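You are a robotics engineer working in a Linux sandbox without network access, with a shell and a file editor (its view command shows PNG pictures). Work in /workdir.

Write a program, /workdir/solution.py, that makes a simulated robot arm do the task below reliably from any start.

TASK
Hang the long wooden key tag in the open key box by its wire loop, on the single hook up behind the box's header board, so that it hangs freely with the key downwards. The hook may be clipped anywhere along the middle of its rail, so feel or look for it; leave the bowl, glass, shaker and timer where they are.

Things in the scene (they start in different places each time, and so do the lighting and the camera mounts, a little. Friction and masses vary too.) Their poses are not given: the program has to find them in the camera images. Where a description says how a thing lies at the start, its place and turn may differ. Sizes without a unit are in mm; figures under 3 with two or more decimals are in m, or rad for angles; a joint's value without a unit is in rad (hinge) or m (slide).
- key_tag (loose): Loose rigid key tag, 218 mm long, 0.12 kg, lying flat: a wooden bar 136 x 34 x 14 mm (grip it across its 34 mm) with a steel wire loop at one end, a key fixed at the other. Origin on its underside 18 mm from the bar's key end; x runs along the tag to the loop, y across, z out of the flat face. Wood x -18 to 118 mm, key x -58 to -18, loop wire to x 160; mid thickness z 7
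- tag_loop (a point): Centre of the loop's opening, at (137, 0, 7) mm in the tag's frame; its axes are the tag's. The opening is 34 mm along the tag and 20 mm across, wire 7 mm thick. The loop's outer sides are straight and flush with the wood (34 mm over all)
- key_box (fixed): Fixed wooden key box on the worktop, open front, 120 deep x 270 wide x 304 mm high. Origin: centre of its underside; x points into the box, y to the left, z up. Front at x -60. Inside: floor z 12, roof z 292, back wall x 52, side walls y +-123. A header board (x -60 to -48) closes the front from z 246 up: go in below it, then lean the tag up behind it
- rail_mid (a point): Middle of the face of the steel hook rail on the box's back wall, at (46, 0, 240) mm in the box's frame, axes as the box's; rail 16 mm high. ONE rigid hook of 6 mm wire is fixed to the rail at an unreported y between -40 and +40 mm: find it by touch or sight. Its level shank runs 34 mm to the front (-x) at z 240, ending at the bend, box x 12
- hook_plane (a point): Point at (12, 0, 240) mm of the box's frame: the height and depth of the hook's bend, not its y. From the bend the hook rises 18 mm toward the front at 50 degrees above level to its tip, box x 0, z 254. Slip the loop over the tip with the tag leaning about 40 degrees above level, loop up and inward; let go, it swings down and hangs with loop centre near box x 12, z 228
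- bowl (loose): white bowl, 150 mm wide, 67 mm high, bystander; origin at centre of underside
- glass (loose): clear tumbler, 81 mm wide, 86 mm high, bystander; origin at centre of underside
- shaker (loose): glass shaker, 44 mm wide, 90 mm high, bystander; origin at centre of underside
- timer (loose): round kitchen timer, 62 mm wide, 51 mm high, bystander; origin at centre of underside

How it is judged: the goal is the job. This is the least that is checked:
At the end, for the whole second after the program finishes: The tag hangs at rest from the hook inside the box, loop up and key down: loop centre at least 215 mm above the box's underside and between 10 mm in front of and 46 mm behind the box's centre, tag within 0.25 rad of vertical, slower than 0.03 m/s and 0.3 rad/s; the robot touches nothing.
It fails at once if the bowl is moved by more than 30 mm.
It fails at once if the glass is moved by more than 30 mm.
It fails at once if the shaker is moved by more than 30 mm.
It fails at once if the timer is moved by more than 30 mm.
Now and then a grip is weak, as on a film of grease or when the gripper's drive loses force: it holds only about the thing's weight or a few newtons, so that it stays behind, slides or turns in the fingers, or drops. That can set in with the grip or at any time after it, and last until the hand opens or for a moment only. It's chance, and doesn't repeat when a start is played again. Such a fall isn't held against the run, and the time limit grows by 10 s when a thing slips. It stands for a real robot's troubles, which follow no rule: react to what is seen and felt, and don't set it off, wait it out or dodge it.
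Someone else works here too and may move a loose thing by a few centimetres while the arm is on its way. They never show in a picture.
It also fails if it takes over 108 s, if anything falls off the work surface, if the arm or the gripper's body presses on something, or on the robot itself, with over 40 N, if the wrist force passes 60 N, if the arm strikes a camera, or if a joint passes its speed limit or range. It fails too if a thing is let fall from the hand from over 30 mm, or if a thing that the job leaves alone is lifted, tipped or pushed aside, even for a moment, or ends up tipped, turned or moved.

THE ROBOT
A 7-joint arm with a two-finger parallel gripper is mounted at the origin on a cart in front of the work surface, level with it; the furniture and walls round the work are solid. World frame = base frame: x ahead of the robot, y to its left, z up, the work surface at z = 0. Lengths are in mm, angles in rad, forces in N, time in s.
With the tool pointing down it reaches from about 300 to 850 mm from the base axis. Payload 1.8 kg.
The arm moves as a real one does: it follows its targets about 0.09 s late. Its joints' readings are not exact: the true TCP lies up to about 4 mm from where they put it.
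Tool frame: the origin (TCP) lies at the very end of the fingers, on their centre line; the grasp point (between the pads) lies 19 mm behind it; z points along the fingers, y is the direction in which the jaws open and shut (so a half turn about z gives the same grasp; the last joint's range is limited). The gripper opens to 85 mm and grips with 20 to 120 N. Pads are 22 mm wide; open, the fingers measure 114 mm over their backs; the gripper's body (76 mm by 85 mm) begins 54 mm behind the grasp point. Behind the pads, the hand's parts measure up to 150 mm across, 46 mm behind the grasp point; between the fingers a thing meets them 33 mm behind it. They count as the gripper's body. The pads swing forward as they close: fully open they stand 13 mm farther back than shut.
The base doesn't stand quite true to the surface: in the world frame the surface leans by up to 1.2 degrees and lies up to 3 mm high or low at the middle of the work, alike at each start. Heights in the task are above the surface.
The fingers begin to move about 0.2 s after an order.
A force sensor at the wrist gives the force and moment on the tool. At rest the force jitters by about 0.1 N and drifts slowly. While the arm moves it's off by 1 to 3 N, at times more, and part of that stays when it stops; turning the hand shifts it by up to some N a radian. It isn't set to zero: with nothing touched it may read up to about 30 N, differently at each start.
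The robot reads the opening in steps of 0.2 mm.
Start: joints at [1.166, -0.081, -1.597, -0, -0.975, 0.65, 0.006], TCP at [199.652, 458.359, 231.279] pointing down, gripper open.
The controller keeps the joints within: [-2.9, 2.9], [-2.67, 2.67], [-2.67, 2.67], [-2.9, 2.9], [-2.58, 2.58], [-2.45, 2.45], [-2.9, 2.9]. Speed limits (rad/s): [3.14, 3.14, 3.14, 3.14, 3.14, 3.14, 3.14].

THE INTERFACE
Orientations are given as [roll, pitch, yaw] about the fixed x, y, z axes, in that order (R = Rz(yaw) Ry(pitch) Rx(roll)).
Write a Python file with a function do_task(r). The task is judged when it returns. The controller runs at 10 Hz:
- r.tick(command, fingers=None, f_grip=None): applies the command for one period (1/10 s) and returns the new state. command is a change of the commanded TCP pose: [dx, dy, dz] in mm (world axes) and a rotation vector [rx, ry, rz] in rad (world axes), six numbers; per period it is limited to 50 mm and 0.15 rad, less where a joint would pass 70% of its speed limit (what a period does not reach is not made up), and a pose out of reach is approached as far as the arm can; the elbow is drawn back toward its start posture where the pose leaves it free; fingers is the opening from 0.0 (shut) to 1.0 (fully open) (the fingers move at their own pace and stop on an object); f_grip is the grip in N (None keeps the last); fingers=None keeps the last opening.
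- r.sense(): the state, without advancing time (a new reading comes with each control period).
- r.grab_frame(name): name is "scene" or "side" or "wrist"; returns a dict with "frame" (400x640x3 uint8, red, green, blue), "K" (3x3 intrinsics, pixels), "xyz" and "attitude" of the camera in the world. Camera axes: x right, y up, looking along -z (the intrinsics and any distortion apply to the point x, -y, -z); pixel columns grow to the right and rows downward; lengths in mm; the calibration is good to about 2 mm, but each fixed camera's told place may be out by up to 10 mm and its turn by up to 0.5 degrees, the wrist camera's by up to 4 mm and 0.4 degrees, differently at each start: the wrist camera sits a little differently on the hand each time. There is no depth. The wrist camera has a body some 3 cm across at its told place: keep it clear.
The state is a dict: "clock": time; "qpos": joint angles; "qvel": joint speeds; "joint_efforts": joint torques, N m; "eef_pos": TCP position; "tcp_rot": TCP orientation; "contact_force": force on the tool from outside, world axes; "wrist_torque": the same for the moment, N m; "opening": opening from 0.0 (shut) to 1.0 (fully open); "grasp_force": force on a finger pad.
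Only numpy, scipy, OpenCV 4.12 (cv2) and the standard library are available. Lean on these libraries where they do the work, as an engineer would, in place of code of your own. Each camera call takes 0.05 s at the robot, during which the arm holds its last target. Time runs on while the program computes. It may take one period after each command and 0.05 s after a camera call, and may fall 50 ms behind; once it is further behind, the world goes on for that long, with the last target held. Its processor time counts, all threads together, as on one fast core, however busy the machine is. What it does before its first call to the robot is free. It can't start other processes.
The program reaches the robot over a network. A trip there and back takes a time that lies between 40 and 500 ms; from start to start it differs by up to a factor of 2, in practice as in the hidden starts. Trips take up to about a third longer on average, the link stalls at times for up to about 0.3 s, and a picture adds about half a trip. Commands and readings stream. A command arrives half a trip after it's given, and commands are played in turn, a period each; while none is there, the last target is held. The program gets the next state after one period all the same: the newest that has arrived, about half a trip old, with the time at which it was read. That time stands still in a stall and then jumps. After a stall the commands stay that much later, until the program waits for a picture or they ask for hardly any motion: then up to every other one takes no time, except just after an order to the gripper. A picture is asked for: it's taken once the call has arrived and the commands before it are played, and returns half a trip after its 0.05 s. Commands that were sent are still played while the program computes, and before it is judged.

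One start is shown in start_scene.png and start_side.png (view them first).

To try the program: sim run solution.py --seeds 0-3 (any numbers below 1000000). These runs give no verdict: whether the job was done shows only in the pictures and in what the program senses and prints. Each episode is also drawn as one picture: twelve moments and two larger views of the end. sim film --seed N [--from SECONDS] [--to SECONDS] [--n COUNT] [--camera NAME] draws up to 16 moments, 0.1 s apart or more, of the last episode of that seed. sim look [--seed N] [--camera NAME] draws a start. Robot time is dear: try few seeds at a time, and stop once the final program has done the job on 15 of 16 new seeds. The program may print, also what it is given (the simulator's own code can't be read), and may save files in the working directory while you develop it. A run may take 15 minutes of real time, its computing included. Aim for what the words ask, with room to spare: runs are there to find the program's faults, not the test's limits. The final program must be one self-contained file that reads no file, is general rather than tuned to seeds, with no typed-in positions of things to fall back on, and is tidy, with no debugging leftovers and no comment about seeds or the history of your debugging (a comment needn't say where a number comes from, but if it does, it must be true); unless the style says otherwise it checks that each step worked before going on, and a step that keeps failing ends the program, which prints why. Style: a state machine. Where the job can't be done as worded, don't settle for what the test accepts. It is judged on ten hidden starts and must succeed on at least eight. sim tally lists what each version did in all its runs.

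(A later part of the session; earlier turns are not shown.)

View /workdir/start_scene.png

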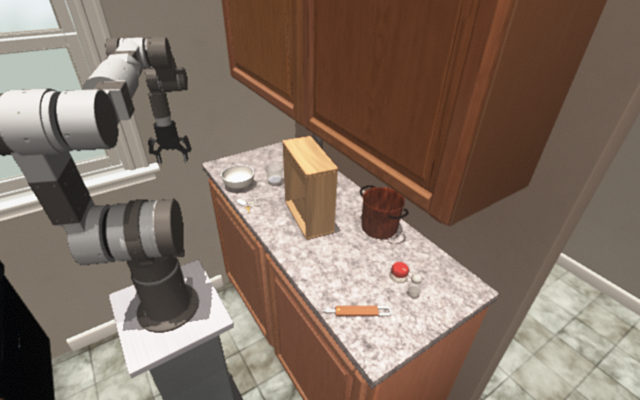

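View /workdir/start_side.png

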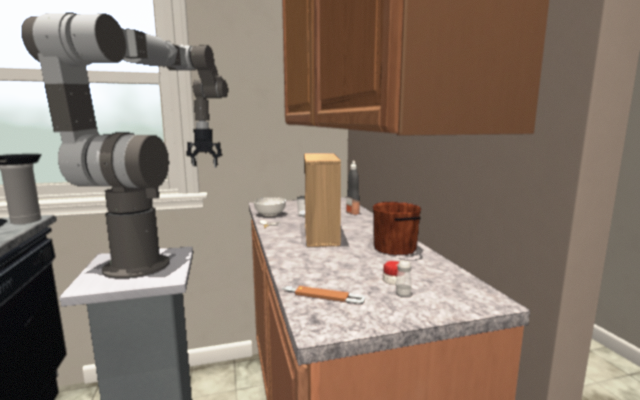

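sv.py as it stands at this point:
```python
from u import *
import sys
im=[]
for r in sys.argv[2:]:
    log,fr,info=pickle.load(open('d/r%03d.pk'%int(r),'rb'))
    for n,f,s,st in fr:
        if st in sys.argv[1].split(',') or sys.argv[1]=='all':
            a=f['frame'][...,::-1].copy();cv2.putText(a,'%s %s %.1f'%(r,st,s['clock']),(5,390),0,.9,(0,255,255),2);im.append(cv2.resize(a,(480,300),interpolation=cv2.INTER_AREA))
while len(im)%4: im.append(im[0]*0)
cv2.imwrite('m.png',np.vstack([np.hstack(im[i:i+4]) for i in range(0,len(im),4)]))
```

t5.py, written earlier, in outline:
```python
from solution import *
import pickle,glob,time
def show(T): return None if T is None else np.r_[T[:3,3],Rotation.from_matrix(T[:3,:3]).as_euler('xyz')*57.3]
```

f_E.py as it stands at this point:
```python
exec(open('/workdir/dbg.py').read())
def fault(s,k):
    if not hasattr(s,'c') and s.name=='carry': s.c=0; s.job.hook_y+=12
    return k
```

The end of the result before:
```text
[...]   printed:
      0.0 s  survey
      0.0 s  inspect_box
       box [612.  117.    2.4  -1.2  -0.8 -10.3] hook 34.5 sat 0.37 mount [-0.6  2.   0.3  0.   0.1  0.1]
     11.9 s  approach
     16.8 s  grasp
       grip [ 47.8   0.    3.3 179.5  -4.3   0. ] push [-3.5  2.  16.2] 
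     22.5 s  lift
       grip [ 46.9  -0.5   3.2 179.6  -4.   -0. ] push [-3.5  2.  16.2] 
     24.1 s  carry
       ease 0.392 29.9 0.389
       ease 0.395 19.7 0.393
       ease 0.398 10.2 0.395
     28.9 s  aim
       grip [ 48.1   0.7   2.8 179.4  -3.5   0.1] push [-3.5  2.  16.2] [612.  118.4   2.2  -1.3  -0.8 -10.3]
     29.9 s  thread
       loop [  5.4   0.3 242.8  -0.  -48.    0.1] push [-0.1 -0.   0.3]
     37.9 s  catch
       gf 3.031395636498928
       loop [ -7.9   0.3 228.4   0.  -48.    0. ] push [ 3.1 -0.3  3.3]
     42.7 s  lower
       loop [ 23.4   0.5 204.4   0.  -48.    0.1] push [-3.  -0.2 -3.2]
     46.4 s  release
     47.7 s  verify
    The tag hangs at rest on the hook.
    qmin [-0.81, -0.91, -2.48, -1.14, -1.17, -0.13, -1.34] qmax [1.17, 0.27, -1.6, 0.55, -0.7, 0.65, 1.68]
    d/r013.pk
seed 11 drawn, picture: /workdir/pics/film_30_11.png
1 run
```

```bash
cd /workdir; cat > f_T.py <<'E'
exec(open('/workdir/dbg.py').read())
GRIPS[0]=(28,5)
def fault(s,k):
    if s.name=='carry' and not hasattr(s,'done'):
        GRIPS[0]=(48,5)
        if s.n==8: return dict(fingers=.395)
        if s.n==13: return dict(fingers=.3995)
        if s.n==30: s.done=1; return dict(fingers=0.)
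    return k
E
sim run f_T.py --seeds 12; python3 sv.py aim,put_down,after_loss,search 14; sed -n '/^class Arm/,$p' solution.py
```

View /workdir/m.png

```text
seed 12: ran (65.48 s, 0.09 s of it while the program computed)
  peaks (forces smoothed over 0.04 s; joint_speed as a share of its limit): {'wrist_N': 17.5, 'joint_speed': 0.7}
  printed:
      0.0 s  survey
      0.0 s  inspect_box
       box [615.7 180.2   3.   -1.1  -0.8  -6.9] hook -21.9 sat 0.37 mount [ 0.5 -2.6 -3.   0.1 -0.3  0. ]
     10.5 s  approach
     14.8 s  grasp
       grip [  28.4    0.     1.6 -179.9   -3.6   -0.1] push [-3.3  2.3 16.9] 
     20.1 s  lift
       grip [  27.1    0.     1.9 -179.9   -3.2   -0.5] push [-3.3  2.3 16.9] 
     21.4 s  carry
             the tag slipped out of the fingers
     25.0 s  after_loss
     25.8 s  search
             the tag is not to be seen on the surface
     29.1 s  verify
             the tag does not hang on the hook
     32.6 s  search
             the tag is not to be seen on the surface
     35.3 s  verify
             the tag does not hang on the hook
     38.8 s  search
             the tag is not to be seen on the surface
     41.6 s  verify
             the tag does not hang on the hook
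     45.1 s  search
             the tag is not to be seen on the surface
     47.9 s  verify
             the tag does not hang on the hook
     51.4 s  search
             the tag is not to be seen on the surface
     54.2 s  verify
             the tag does not hang on the hook
     57.7 s  search
             the tag is not to be seen on the surface
     60.5 s  verify
             the tag does not hang on the hook
    Stopped 'search' keeps failing: the tag does not hang on the hook
    qmin [-0.64, -0.89, -2.47, -1.11, -1.22, -0.07, -1.24] qmax [1.17, 0.12, -1.6, 0.53, -0.74, 0.65, 1.27]
    d/r014.pk
seed 12 drawn, picture: /workdir/pics/film_31_12.png
1 run
class Arm:
    """Smooth, force-guarded moves over a link with delay."""

    def __init__(self, robot):
        self.robot = robot
        self.state = robot.sense()
        self.target = self.tool
        self.mount_correction = np.eye(4)
        self.holding = False
        self.push = np.zeros(3)

    @property
    def tool(self):
        return pose(self.state["eef_pos"], self.state["tcp_rot"])

    @property
    def force(self):
        return np.asarray(self.state["contact_force"], float)

    @property
    def clock(self):
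        return self.state["clock"]

    def tick(self, command=(0.0,) * 6, **gripper):
        self.state = self.robot.tick([float(c) for c in command], **gripper)
        if self.holding and self.state["opening"] < 0.04:
            self.holding = False
            raise TagLost

    def wait(self, periods):
        for _ in range(periods):
            self.tick()

    def flush(self):
        """Wait until all commands are played: a picture is only taken after them."""
        self.wait(3)
        shot = self.robot.grab_frame("wrist")
        self.state = self.robot.sense()
        return shot

    def rebase(self):
        """At rest in free space, count further moves from the reading; this takes out the arm's sag."""
        self.target = self.tool

    def look(self):
        """Come to rest and return the wrist view."""
        shot = self.flush()
        self.rebase()
        return View("wrist", shot, self.mount_correction)

    def fixed_view(self, name):
        return View(name, self.robot.grab_frame(name))

    def fingers(self, opening, force=None):
        """Order the fingers and wait until they stand still."""
        self.tick(fingers=opening, f_grip=force)
        self.flush()
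        for _ in range(20):
            before, then = self.state["opening"], self.clock
            self.wait(2)
            if self.clock > then and abs(self.state["opening"] - before) < 0.005:
                break

    def move(self, *waypoints, speed=250, turn=0.9, limit=15):
        """Follow the waypoints. Stop and return False at a lasting force over `limit` (see `push`)."""
        poses = [self.target, *waypoints]
        steps = [difference(a, b) for a, b in zip(poses, poses[1:])]
        ends = np.cumsum([0] + [max(np.linalg.norm(s[:3]) / speed, np.linalg.norm(s[3:]) / turn, 1e-3)
                                for s in steps]) * 10
        ramp = 1 + int(min(speed / 50, ends[-1] / 2))
        pace = np.convolve(np.ones(int(np.ceil(ends[-1]))), np.ones(ramp))
        unloaded = self.force
        for progress in np.interp(np.cumsum(pace) / pace.sum() * ends[-1], ends, range(len(ends))):
            leg = min(int(progress), len(steps) - 1)
            goal = between(poses[leg], poses[leg + 1], progress - leg)
            command, self.target, then = difference(self.target, goal), goal, self.clock
            self.tick(command)
            if speed < FEELING_SPEED and self.clock == then:  # a stalled link hides contact
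                self.tick()
            if np.linalg.norm(self.force - unloaded) > limit and self.pressing(unloaded, limit):
                return False
        return speed >= FEELING_SPEED or not self.pressing(unloaded, limit)

    def pressing(self, unloaded, limit):
        self.flush()
        self.push = self.force - unloaded
        return np.linalg.norm(self.push) > limit

    def yield_to(self, goal):
        """Leave a contact; the force falls on the way, so it is not guarded."""
        self.move(goal, speed=40, limit=np.inf)

    def go(self, *waypoints, **options):
        """A move through free space, where any contact ends the job."""
        if not self.move(*waypoints, **options):
            self.yield_to(pose(unit(self.push) * 10) @ self.tool)
            raise Failure(f"the hand met something unexpected ({np.linalg.norm(self.push):.0f} N)")


# ---------------------------------------------------------------- the job

class Job:
    """Each state is a method that checks its own result and returns the next state."""

    def __init__(self, robot):
        self.arm = Arm(robot)
        self.box = None      # pose of the box
        self.box_sat = 1.0   # saturation of its wood
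        self.level = 0.0     # height of the surface
        self.hook_y = None   # the hook's place along the rail
        self.tag = None      # pose of the lying tag
        self.spot = None     # where it first lay: a free place to put it down
        self.grip = None     # tool pose in the tag's frame
        self.deadline = TIME_LIMIT
        self.note = ""       # why the last step went wrong

    def run(self):
        state, visits = self.survey, Counter()
        while state:
            name = state.__name__
            visits[name] += 1
            if visits[name] > MAX_VISITS:
                raise Failure(f"'{name}' keeps failing: {self.note}")
            print(f"{self.arm.clock:5.1f} s  {name}")
            try:
                state = state()
            except TagLost:
                self.deadline += SLIP_ALLOWANCE
                state = self.setback("the tag slipped out of the fingers", self.after_loss)

    def setback(self, note, state):
        self.note = note
        print(f"         {note}")
        return state

    # ---- poses

    def in_box(self, xyz, **angles):
        return self.box @ hand(xyz, **angles)

    def hook(self):
        """The box's frame, shifted sideways to the hook."""
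        return self.box @ pose((0, self.hook_y, 0))

    def loop_at(self, xyz, lean):
        """Tool pose that puts the loop's centre here in the hook's frame."""
        return self.hook() @ tag_with_loop_at(xyz, lean) @ self.grip

    def lean(self):
        return np.clip(MOST_PITCH - tilt_of(self.grip), LEAST_LEAN, MOST_LEAN)

    def loop_on_riser(self, height, short=3):
        """Tool pose with the loop's centre `short` of the line of the hook's rising end, at this height."""
        lean = np.radians(self.lean())
        along = np.array([np.cos(lean), 0, np.sin(lean)])
        return self.loop_at(HOOK_BEND + height * HOOK_RISE - short * along, self.lean())

    def aiming_pose(self):
        return self.loop_at((-82, 0, 190), 25)

    def below_header(self):
        return self.loop_at((-42, 0, 218), 35)

    def way_up(self):
        """Two tool poses that lead the tag midway between the header's edge and the hook's tip."""
        lean = np.radians(self.lean())
        gap = (HEADER_EDGE - HOOK_BEND - HOOK_TIP * HOOK_RISE) @ [-np.sin(lean), 0, np.cos(lean)]
        return [self.loop_on_riser(HOOK_TIP + gap / 2, short) for short in (30, 3)]

    def plan_grip(self):
        """Choose the best grip that keeps the hand off the box; return a pose to look from, or None."""
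        flat = pose(self.tag[:3, 3], (0, 0, heading(self.tag)))
        flat[2, 3] = self.level
        if unit(flat[:2, 3]) @ flat[:2, 0] < np.cos(np.radians(145)):
            raise Failure("the tag's loop points at the robot, beyond the wrist's range")
        for place, tilt in GRIPS:
            tool = flat @ hand((place, 0, 0), pitch=tilt)
            above = flat @ hand((place - 30, 0, 0), pitch=tilt + 6) @ pose((0, 0, -100))
            if min(clearance(self.box, between(tool, above, s)) for s in np.linspace(0, 1, 5)) > 8:
                self.grip = inv(self.tag) @ tool
                return above
        raise Failure("the tag lies where the hand cannot reach it")

    def held_tag(self, view, outline):
        """Fit the tag in the hand, where it can only slide and turn between the pads."""
        pads = pose(self.grip[:3, 3])
        start = self.arm.tool @ inv(self.grip) @ pads

        def about_pads(eye):
            rows = outline(apply(pads, eye))
            rows[:, :3] -= pads[:3, 3]
            return rows

        tag = fit([view], about_pads, start, [8, 2, 2, 0.01, 0.06, 0.01], (24, 10, 4, 2)) @ inv(pads)
        grip = inv(tag) @ self.arm.tool
        sound = (view.agreement(wood_outline, tag) > 0.4 and self.arm.state["opening"] > 0.33
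                 and HANGING_PLACES[0] < grip[0, 3] < HANGING_PLACES[1] and grip[2, 3] < 10
                 and HANGING_TILTS[0] < tilt_of(grip) < HANGING_TILTS[1])
        return (tag, grip) if sound else (None, None)

    # ---- states

    def survey(self):
        scene, side = self.arm.fixed_view("scene"), self.arm.fixed_view("side")
        self.box = find_box(scene, side)
        if self.box is None:
            return self.setback("the box was not found", self.survey)
        self.tag = find_tag(scene, self.level, self.box_sat)
        return self.inspect_box

    def inspect_box(self):
        """Measure the box, the wrist camera's mounting and the hook from close by."""
        arm = self.arm
        arm.tick(fingers=0.0)
        arm.go(self.in_box((-190, 0, 270), pitch=30), speed=300)
        front = arm.look()
        self.box = fit([front], box_outline, self.box, [10, 10, 3, 0.015, 0.015, 0.03], (24, 8, 3))
        if front.agreement(box_outline, self.box) < 0.5:
            return self.setback("the box is not where it was seen", self.survey)

        # The hand cannot come level here; rolled over, its camera still sees up under the header.
        arm.go(self.in_box((-140, -20, 170), pitch=38, roll=-50),
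               self.in_box((-72, -42, 140), pitch=52, yaw=-8, roll=-114), turn=1.1)
        low = [arm.look()]
        arm.go(self.in_box((-66, -60, 150), pitch=52, yaw=-10, roll=-126))
        low.append(arm.look())
        arm.go(self.in_box((-140, -60, 170), pitch=38, roll=-60),
               self.in_box((-185, -120, 180), pitch=22), turn=1.1)

        told = front.T
        self.box = fit([front] + low, box_outline, self.box, [5, 5, 3, 0.01, 0.01, 0.02], (16, 6, 2),
                       calibrate=True)
        arm.mount_correction = arm.mount_correction @ inv(told) @ front.T
        self.level = self.box[2, 3]
        self.box_sat = float(np.nanmedian(front.patch(front.sat, self.box, range(-40, 40), range(-99, 99), 12)))
        near = fit(low, box_outline, self.box, [1.5, 1.5, 1.5, 0.003, 0.003, 0.003], (4, 2))
        sightings = [y for y in (find_hook(view, near) for view in low) if y is not None]
        if not sightings or np.ptp(sightings) > 3:
            return self.setback("the hook was not seen clearly", self.inspect_box)
        self.hook_y = np.mean(sightings)
        return self.search if self.tag is None else self.approach

    def search(self):
        """Look for the tag over the surface in front of the box, then in the whole scene."""
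        arm = self.arm
        arm.tick(fingers=1.0)
        for place, pitch in (((-200, -40, 230), 22), ((-230, -140, 230), 8)):
            arm.go(self.in_box(place, pitch=pitch))
            self.tag = find_tag(arm.look(), self.level, self.box_sat)
            if self.tag is not None:
                return self.approach
        self.tag = find_tag(arm.fixed_view("scene"), self.level, self.box_sat)
        if self.tag is None:
            return self.setback("the tag is not to be seen on the surface", self.verify)
        return self.approach

    def approach(self):
        """Look at the tag from above, then again from just over it in case it was moved."""
        arm = self.arm
        arm.tick(fingers=OPEN)
        arm.go(self.plan_grip())
        expected, self.tag = self.tag, find_tag(arm.look(), self.level, self.box_sat)
        if self.tag is None:
            return self.setback("the tag is not where it was seen", self.search)
        self.plan_grip()
        if self.tag[:3, 0] @ expected[:3, 0] < 0.8:
            return self.setback("the tag lies another way round", self.approach)

        arm.go(self.tag @ self.grip @ pose((0, 0, -45)), self.tag @ self.grip @ pose((0, 0, -22)), speed=150)
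        view = arm.look()
        closer = fit([view], wood_outline, self.tag, [3, 3, 2, 0.005, 0.01, 0.02], (10, 4, 2))
        if view.agreement(wood_outline, closer) < 0.45 or np.linalg.norm(difference(self.tag, closer)[:3]) > 8:
            return self.setback("the tag has been moved", self.approach)
        self.tag = closer
        return self.grasp

    def grasp(self):
        """Feel for the surface on both sides of the tag, back off for the pads' swing and close."""
        arm = self.arm
        tool = self.tag @ self.grip
        if not arm.move(pose((0, 0, 3)) @ tool, speed=25, limit=5):
            arm.yield_to(tool @ pose((0, 0, -40)))
            return self.setback("a finger landed on something", self.approach)
        if arm.move(pose((0, 0, -12)) @ tool, speed=5, limit=3):
            return self.setback("the surface was not felt", self.approach)
        arm.yield_to(pose((0, 0, 5.5)) @ arm.tool)
        arm.fingers(0.0, GRIP_FORCE)
        if not 0.33 < arm.state["opening"] < 0.45:
            arm.fingers(OPEN)
            return self.setback("the fingers did not close on the wood", self.approach)
        self.grip = inv(self.tag) @ arm.tool
        self.grip[1, 3] = 0
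        if self.spot is None:
            self.spot = self.tag
        arm.holding = True
        return self.lift

    def lift(self):
        arm = self.arm
        near_box = abs(apply(inv(self.box), arm.tool[:3, 3])[1]) < BOX[1, 1] + 40
        raised = pose((0, 0, 45)) @ arm.target
        if near_box:
            depth = apply(inv(self.box) @ self.tag, corners(WOOD) * [1.4, 1, 1])[:, 0].max() - BOX[0, 0]
            arm.go(raised, pose(-max(depth + 15, 0) * self.box[:3, 0]) @ raised, speed=120)
        else:
            arm.go(raised, speed=120)
        _, grip = self.held_tag(arm.look(), wood_outline)
        if grip is None:
            return self.setback("the tag is not held fit for hanging", self.put_down)
        self.grip = grip
        return self.carry

    def round_corner(self, side):
        """Tool poses that lead round a front corner of the box, keeping over the surface."""
        return [self.in_box((-175, side * y, 115), pitch=33, yaw=-side * 35) for y in (245, 185)]

    def beside_box(self, T):
        """-1 or +1 if the pose is to the right or left of the box, 0 if in front of it."""
        y = apply(inv(self.box), T[:3, 3])[1]
        return np.sign(y) if abs(y) > BOX[1, 1] + 40 else 0

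    def carry(self):
        side = self.beside_box(self.arm.tool)
        self.arm.go(*(self.round_corner(side) if side else []), self.aiming_pose(), speed=150, turn=0.4)
        return self.aim

    def aim(self):
        """Measure loop and box in one picture, so that the camera's and the arm's errors cancel."""
        view = self.arm.look()
        tag, grip = self.held_tag(view, tag_outline)
        if grip is None or view.agreement(loop_outline, tag) < 0.6:
            return self.setback("the tag has slipped too far in the fingers", self.put_down)
        box = fit([view], box_outline, self.box, [2, 2, 1.5, 0.003, 0.003, 0.005], (8, 3, 2))
        if view.agreement(box_outline, box) < 0.4:
            return self.setback("the box's edges were not seen", self.aim)
        self.box, self.grip = box, grip
        return self.thread

    def thread(self):
        """Lean the loop up behind the header and lower it over the hook's tip."""
        arm = self.arm
        if not arm.move(self.below_header(), speed=80, turn=0.4, limit=8):
            return self.setback("the tag met something below the header", self.back_out)
        _, grip = self.held_tag(arm.look(), tag_outline)
        if grip is None:
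            return self.setback("the tag has slipped in the fingers", self.back_out)
        self.grip = grip
        behind, in_front = self.way_up()
        if arm.move(behind, in_front, speed=25, turn=0.2, limit=4):
            arm.rebase()
            if arm.move(in_front, self.loop_on_riser(THREADED), speed=15, limit=4):
                return self.catch
            sideways = arm.push @ self.box[:3, 1]
            if abs(sideways) > 2:  # the tip, caught inside the wire, pushes the loop towards the hook
                self.hook_y += 4 * np.sign(sideways)
            arm.yield_to(in_front)
        arm.yield_to(behind)
        return self.setback("the tag met something on the way to the hook", self.back_out)

    def catch(self):
        """Draw the tag back along its length: only a threaded loop resists, if only by a weak grip's drag."""
        arm = self.arm
        along, unloaded = (arm.target @ inv(self.grip))[:3, 0], arm.force
        arm.move(pose(-6 * along) @ arm.target, speed=FEELING_SPEED)
        free = arm.move(pose(-14 * along) @ arm.target, speed=6, limit=3.5)
        if (arm.force - unloaded) @ along < 1.3:
            return self.setback("the loop did not catch on the hook", self.back_out)
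        if not free:
            arm.yield_to(arm.tool)
        return self.lower

    def lower(self):
        """Swing the tag most of the way down, turning between the pads, so that it hardly drops."""
        arm = self.arm
        tag = arm.target @ inv(self.grip)
        seat = self.box[:3, :3] @ ((HOOK_SEAT - THREADED) * HOOK_RISE)
        lever = np.array([self.grip[0, 3] - LOOP_END, 0, 0])
        swings = np.linspace(0, np.radians(RELEASE_LEAN - self.lean()), 6)
        arc = [pose(seat + tag[:3, :3] @ (apply(pose(rpy=(0, -swing, 0)), lever - (PRELOAD, 0, 0)) - lever))
               @ arm.target for swing in swings]
        if not arm.move(*arc, speed=15, limit=14):
            arm.yield_to(arm.tool)
        return self.release

    def back_out(self):
        arm = self.arm
        if (arm.move(self.below_header(), speed=20, turn=0.2, limit=6)
                and arm.move(self.aiming_pose(), speed=40, turn=0.3, limit=6)):
            return self.aim
        along = (arm.tool @ inv(self.grip))[:3, 0]
        arm.yield_to(pose(unit(arm.push)) @ arm.tool)
        if unit(arm.push) @ along > 0.6:
            return self.setback("the loop holds on the hook after all", self.release)
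        return self.setback("the tag catches on the way out", self.back_out)

    def release(self):
        self.arm.holding = False
        self.arm.fingers(OPEN)
        return self.verify

    def verify(self):
        """Draw back and watch until the tag hangs still."""
        arm = self.arm
        arm.go(self.hook() @ hand((-135, 0, 175), pitch=42), speed=120)
        hanging = self.hook() @ tag_with_loop_at(HOOK_BEND - (0, 0, 12), 90)
        key_ends, unseen = [], 0
        while unseen < 2 + len(key_ends):
            arm.wait(2 * (len(key_ends) % 3))  # uneven, so as not to keep time with the swing
            view = arm.look()
            tag = fit([view], wood_outline, hanging, [2, 6, 15, 0.15, 0.1, 0.04], (20, 8, 3))
            if view.agreement(wood_outline, tag) < 0.45:
                unseen += 1
                continue
            key_ends.append(view.project(apply(tag, (WOOD[0, 0], 0, 7))))
            if len(key_ends) >= 5 and np.ptp(key_ends[-5:], axis=0).max() < 2:
                print("The tag hangs at rest on the hook.")
                return None
            if len(key_ends) >= 3 and arm.clock > self.deadline - 4:
                raise Failure("the tag hangs on the hook but was not seen to come to rest")
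        return self.setback("the tag does not hang on the hook", self.search)

    def put_down(self):
        """Lay the tag back where it lay; if it has turned in the pads, the surface turns it flat."""
        arm = self.arm
        down = self.spot @ hand((self.grip[0, 3], 0, 0), pitch=max(tilt_of(self.grip), 5))
        side = self.beside_box(down)
        if side and not self.beside_box(arm.tool):
            arm.go(*self.round_corner(side)[::-1], pose((0, 0, 95)) @ down, speed=150, turn=0.4)
        else:
            arm.go(pose((0, 0, max(arm.tool[2, 3] - down[2, 3], 30))) @ down)
        for _ in range(4):
            if arm.move(pose((0, 0, 18)) @ down, speed=35, limit=10):
                arm.move(pose((0, 0, 2)) @ down, speed=10, limit=8)
                break
            down = pose(20 * unit(arm.push * [1, 1, 0])) @ down
            arm.yield_to(pose(20 * unit(arm.push * [1, 1, 0])) @ arm.tool)
        arm.holding = False
        arm.fingers(OPEN)
        arm.yield_to(arm.tool @ pose((0, 0, -25)))
        self.tag = self.spot
        return self.approach

    def after_loss(self):
        """The tag may have stayed where it lay, dropped, or been left on the hook."""
        arm = self.arm
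        arm.look()
        x, y, z = apply(inv(self.hook()), arm.tool[:3, 3])
        arm.tick(fingers=OPEN)
        if x > -125 and abs(y) < 20 and z > 120:
            return self.verify
        if np.linalg.norm(arm.tool[:2, 3] - (self.tag @ self.grip)[:2, 3]) < 50:
            return self.approach
        return self.search


def do_task(r):
    try:
        Job(r).run()
    except Failure as failure:
        print(f"Stopped: {failure}.")
```

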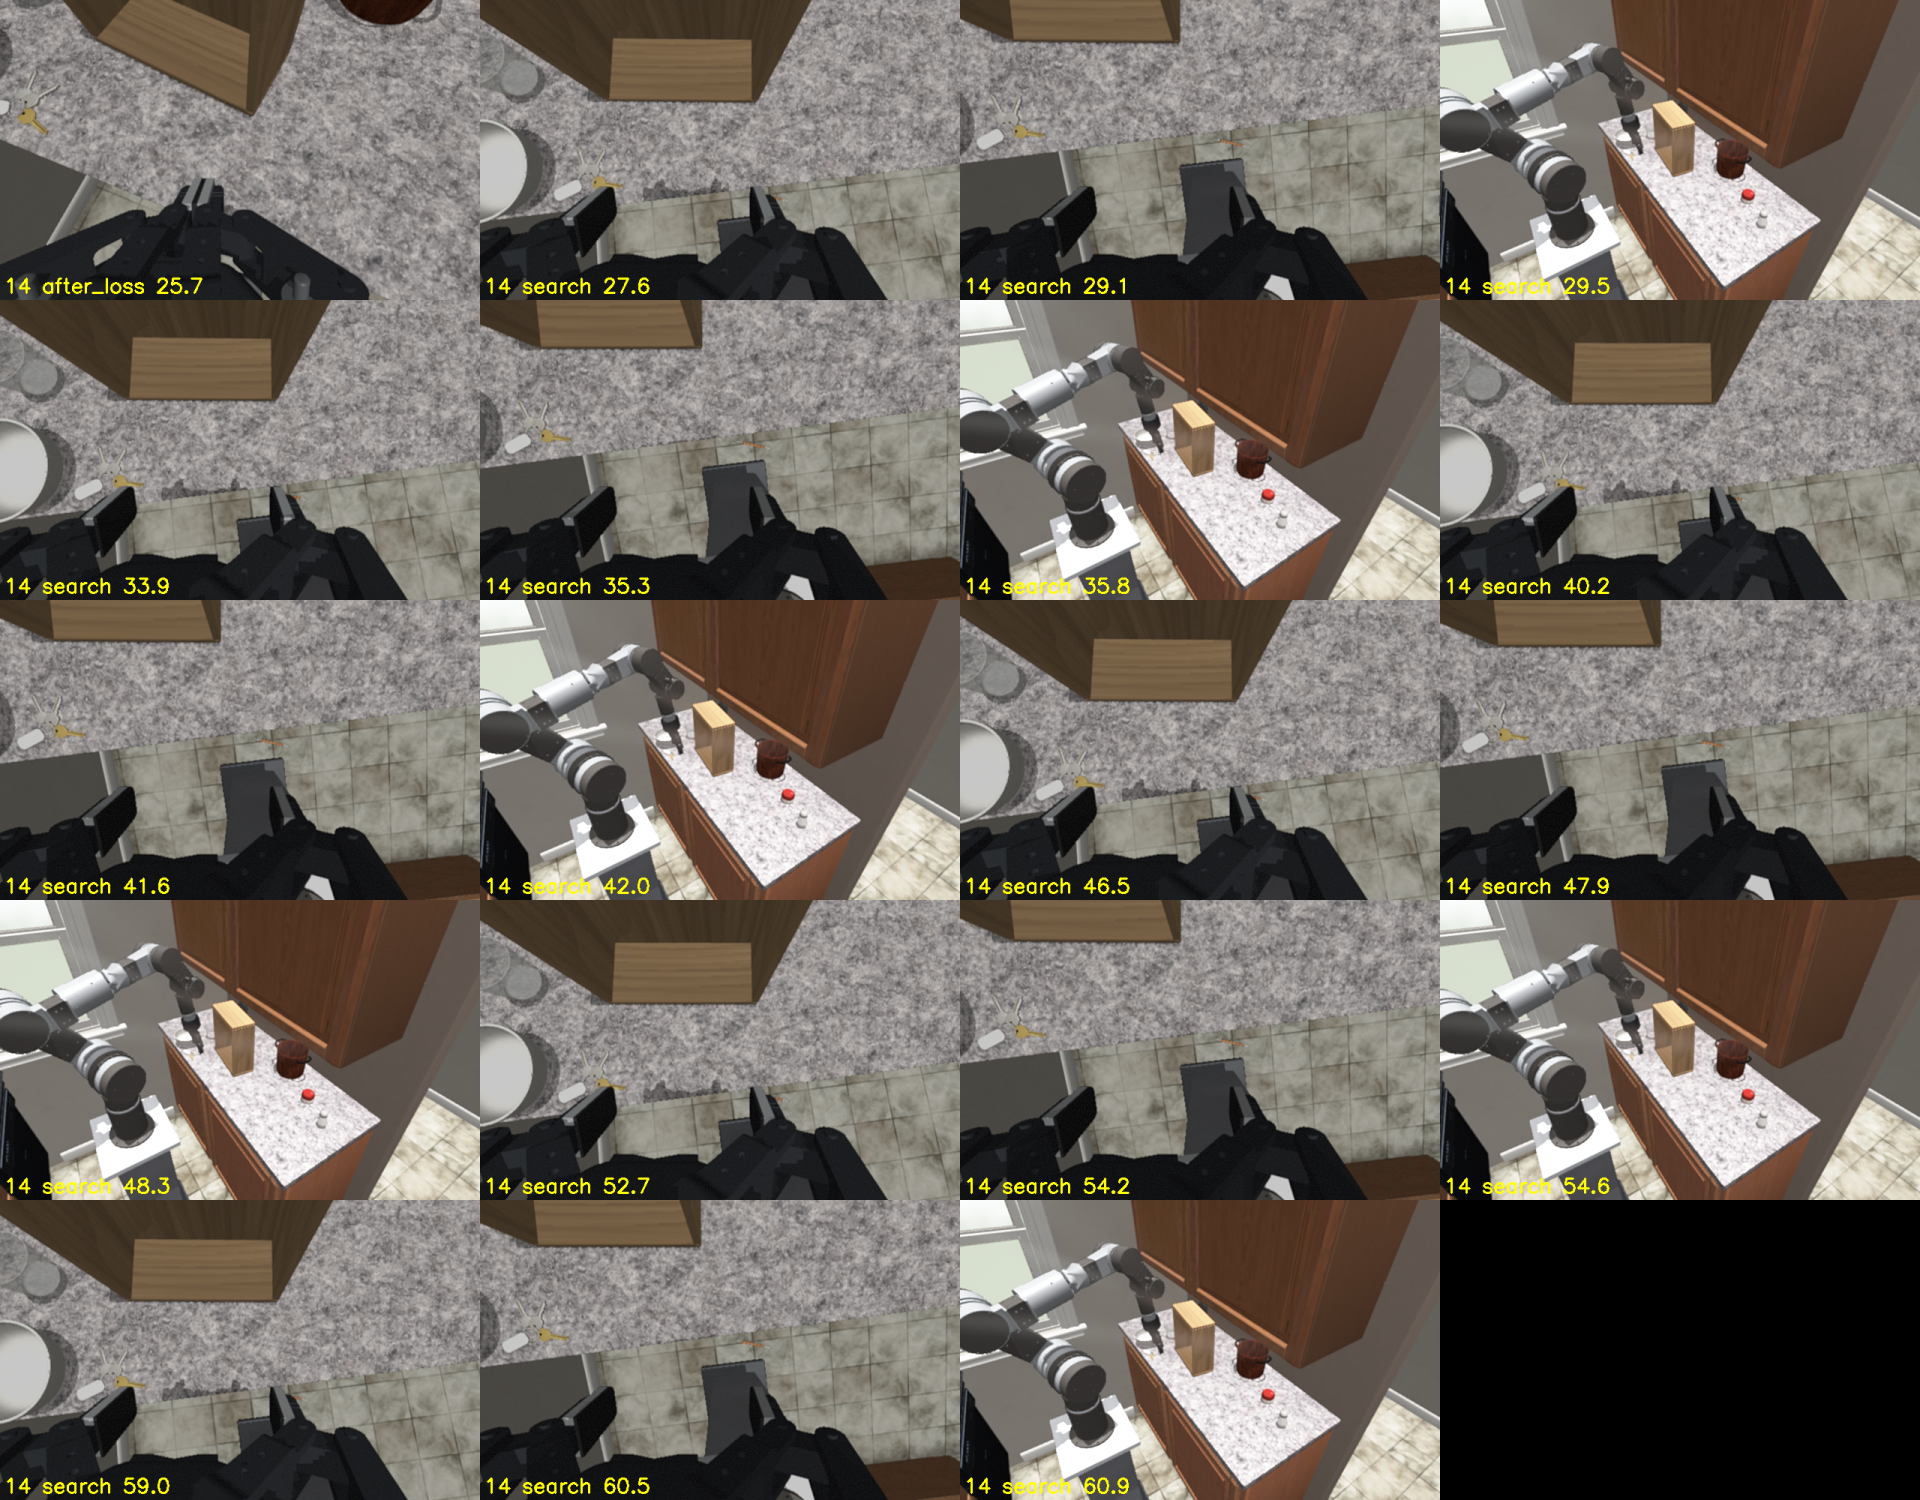

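```bash
cd /workdir; python3 - <<'E'
s=open('solution.py').read()
def rep(a,b):
    global s
    assert a in s,a
    s=s.replace(a,b)
def span(a,b,new):
    global s
    i=s.index(a);j=s.index(b,i);s=s[:i]+new+s[j:]
span("    def lift(self):","    def aim(self)",'''    def lift(self):
        arm = self.arm
        arm.go(pose((0, 0, 35)) @ arm.target, speed=120)
        _, grip = self.held_tag(arm.look(), wood_outline)
        if grip is None:
            return self.setback("the tag is not held fit for hanging", self.put_down)
        self.grip = grip
        return self.carry

    def carry(self):
        """Bring the tag before the opening, low and level, so that it stays on the surface if it drops."""
        arm = self.arm
        tag = arm.target @ inv(self.grip)
        x, y, _ = apply(inv(self.box) @ tag, (LOOP_END, 0, 0))
        way = []
        if abs(y) > BOX[1, 1] - 40:
            way = self.round_corner(np.sign(y), 40)
            if abs(y) < BOX[1, 1] + 55:  # by a side wall: back out past the box's front
                back = max(x - BOX[0, 0] + 18, 0) * self.box[:3, 0]
            else:  # draw the loop away from whatever stands beside it
                back = np.clip(arm.target[0, 3] - way[0][0, 3], 0, 60) * tag[:3, 0]
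            way.insert(0, pose(-back) @ arm.target)
        arm.go(*way, self.aiming_pose(), speed=150, turn=0.5)
        return self.aim

''')
rep("    def plan_grip",'''    def round_corner(self, side, height):
        """Tool poses that lead inwards round a front corner, with the tag turned to keep close to the box."""
        return [self.in_box((-157, side * y, height), pitch=10, yaw=-side * yaw)
                for y, yaw in ((235, 55), (120, 45))]

    def plan_grip''')
span("        side = self.beside_box(down)","        for _ in range(4)",'''        here, there = (apply(inv(self.box), T[:3, 3])[1] for T in (arm.tool, down))
        if abs(here) < BOX[1, 1] + 40 < abs(there):
            arm.go(*self.round_corner(np.sign(there), 100)[::-1], pose((0, 0, 95)) @ down, speed=150, turn=0.5)
        else:
            height = 35 if np.linalg.norm(difference(arm.tool, down)[:2]) < 40 else 100
            arm.go(pose((0, 0, height + down[2, 3] - arm.tool[2, 3])) @ arm.tool, pose((0, 0, height)) @ down)
''')
rep("return a pose to look from, or None.","return a pose to look from.")
rep("""self.setback("the tag has been moved", self.approach)""","""self.setback("the tag has been moved", self.approach)""")
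open('solution.py','w').write(s)
E
cat > t9.py <<'E'
from t5 import *
for f in sorted(glob.glob('d/r*.pk')):
    log,fr,info=pickle.load(open(f,'rb'))
    ks=[i for i,x in enumerate(info) if x[0]=='aim']
    if not ks: continue
    k=ks[0];d=info[k][2];M=info[k][3];out=[]
    for i in (info[k][1]-1,info[k][1]):
        n,F,s,_=fr[i];v=View(n,F,M);tag=pose(s['eef_pos'],s['tcp_rot'])@inv(d['grip'])
        out+=[np.nanmedian(v.patch(v.sat,tag,range(70,110),range(-12,12),14)),np.nanmedian(v.sat[60:100,330:380]),v.agreement(wood_outline,tag),np.nanmedian(v.light[60:100,330:380]),np.median(v.light[360:390,200:300])]
    hk=[View(n,F) for n,F,s,st in fr if st=='inspect_box'][2];m=(hk.sat<.1)[100:300,480:630]
    print(f,np.array(out),np.percentile(hk.light[100:300,480:630][m],50))
E
python3 t9.py
```

```text
d/r000.pk [  0.5    0.37   0.58 101.05  28.18   0.49   0.37   0.51 104.09  41.83] 109.128204
d/r001.pk [  0.51   0.38   0.57 121.43  34.56   0.5    0.38   0.43 121.16  46.96] 117.32457
d/r002.pk [  0.5    0.36   0.57 112.94  28.96   0.48   0.35   0.49 121.91  48.38] 111.35746
d/r003.pk [  0.5    0.38   0.57 126.66  25.91   0.48   0.38   0.4  117.38  41.37] 116.37158
d/r004.pk [  0.49   0.36   0.57 112.94  27.99   0.48   0.35   0.47 124.84  50.32] 111.32978
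d/r005.pk [  0.49   0.39   0.55 118.08  29.76   0.48   0.38   0.53 105.03  45.29] 117.481476
d/r006.pk [  0.49   0.36   0.58 111.03  29.93   0.48   0.35   0.53 122.88  50.31] 111.32978
d/r007.pk [  0.51   0.37   0.56 121.64  28.51   0.49   0.36   0.13  96.54  50.66] 104.92308
d/r008.pk [  0.51   0.38   0.57 128.28  26.24   0.36   0.38   0.   107.14  40.91] 114.69159
d/r009.pk [ 0.52  0.41  0.59 87.34 23.99  0.5   0.4   0.46 96.32 45.27] 99.35858
d/r010.pk [  0.5    0.39   0.58 112.77  24.03   0.48   0.39   0.46 117.47  44.75] 125.51351
d/r011.pk [  0.51   0.39   0.66 122.14  40.39   0.51   0.39   0.56 116.06  57.06] 115.675674
d/r012.pk [  0.51   0.39   0.56 117.03  25.48   0.5    0.39   0.47 110.81  35.99] 106.10526
d/r013.pk [  0.5    0.36   0.61 162.79  46.65   0.5    0.37   0.06 138.48  56.35] 138.31578
```

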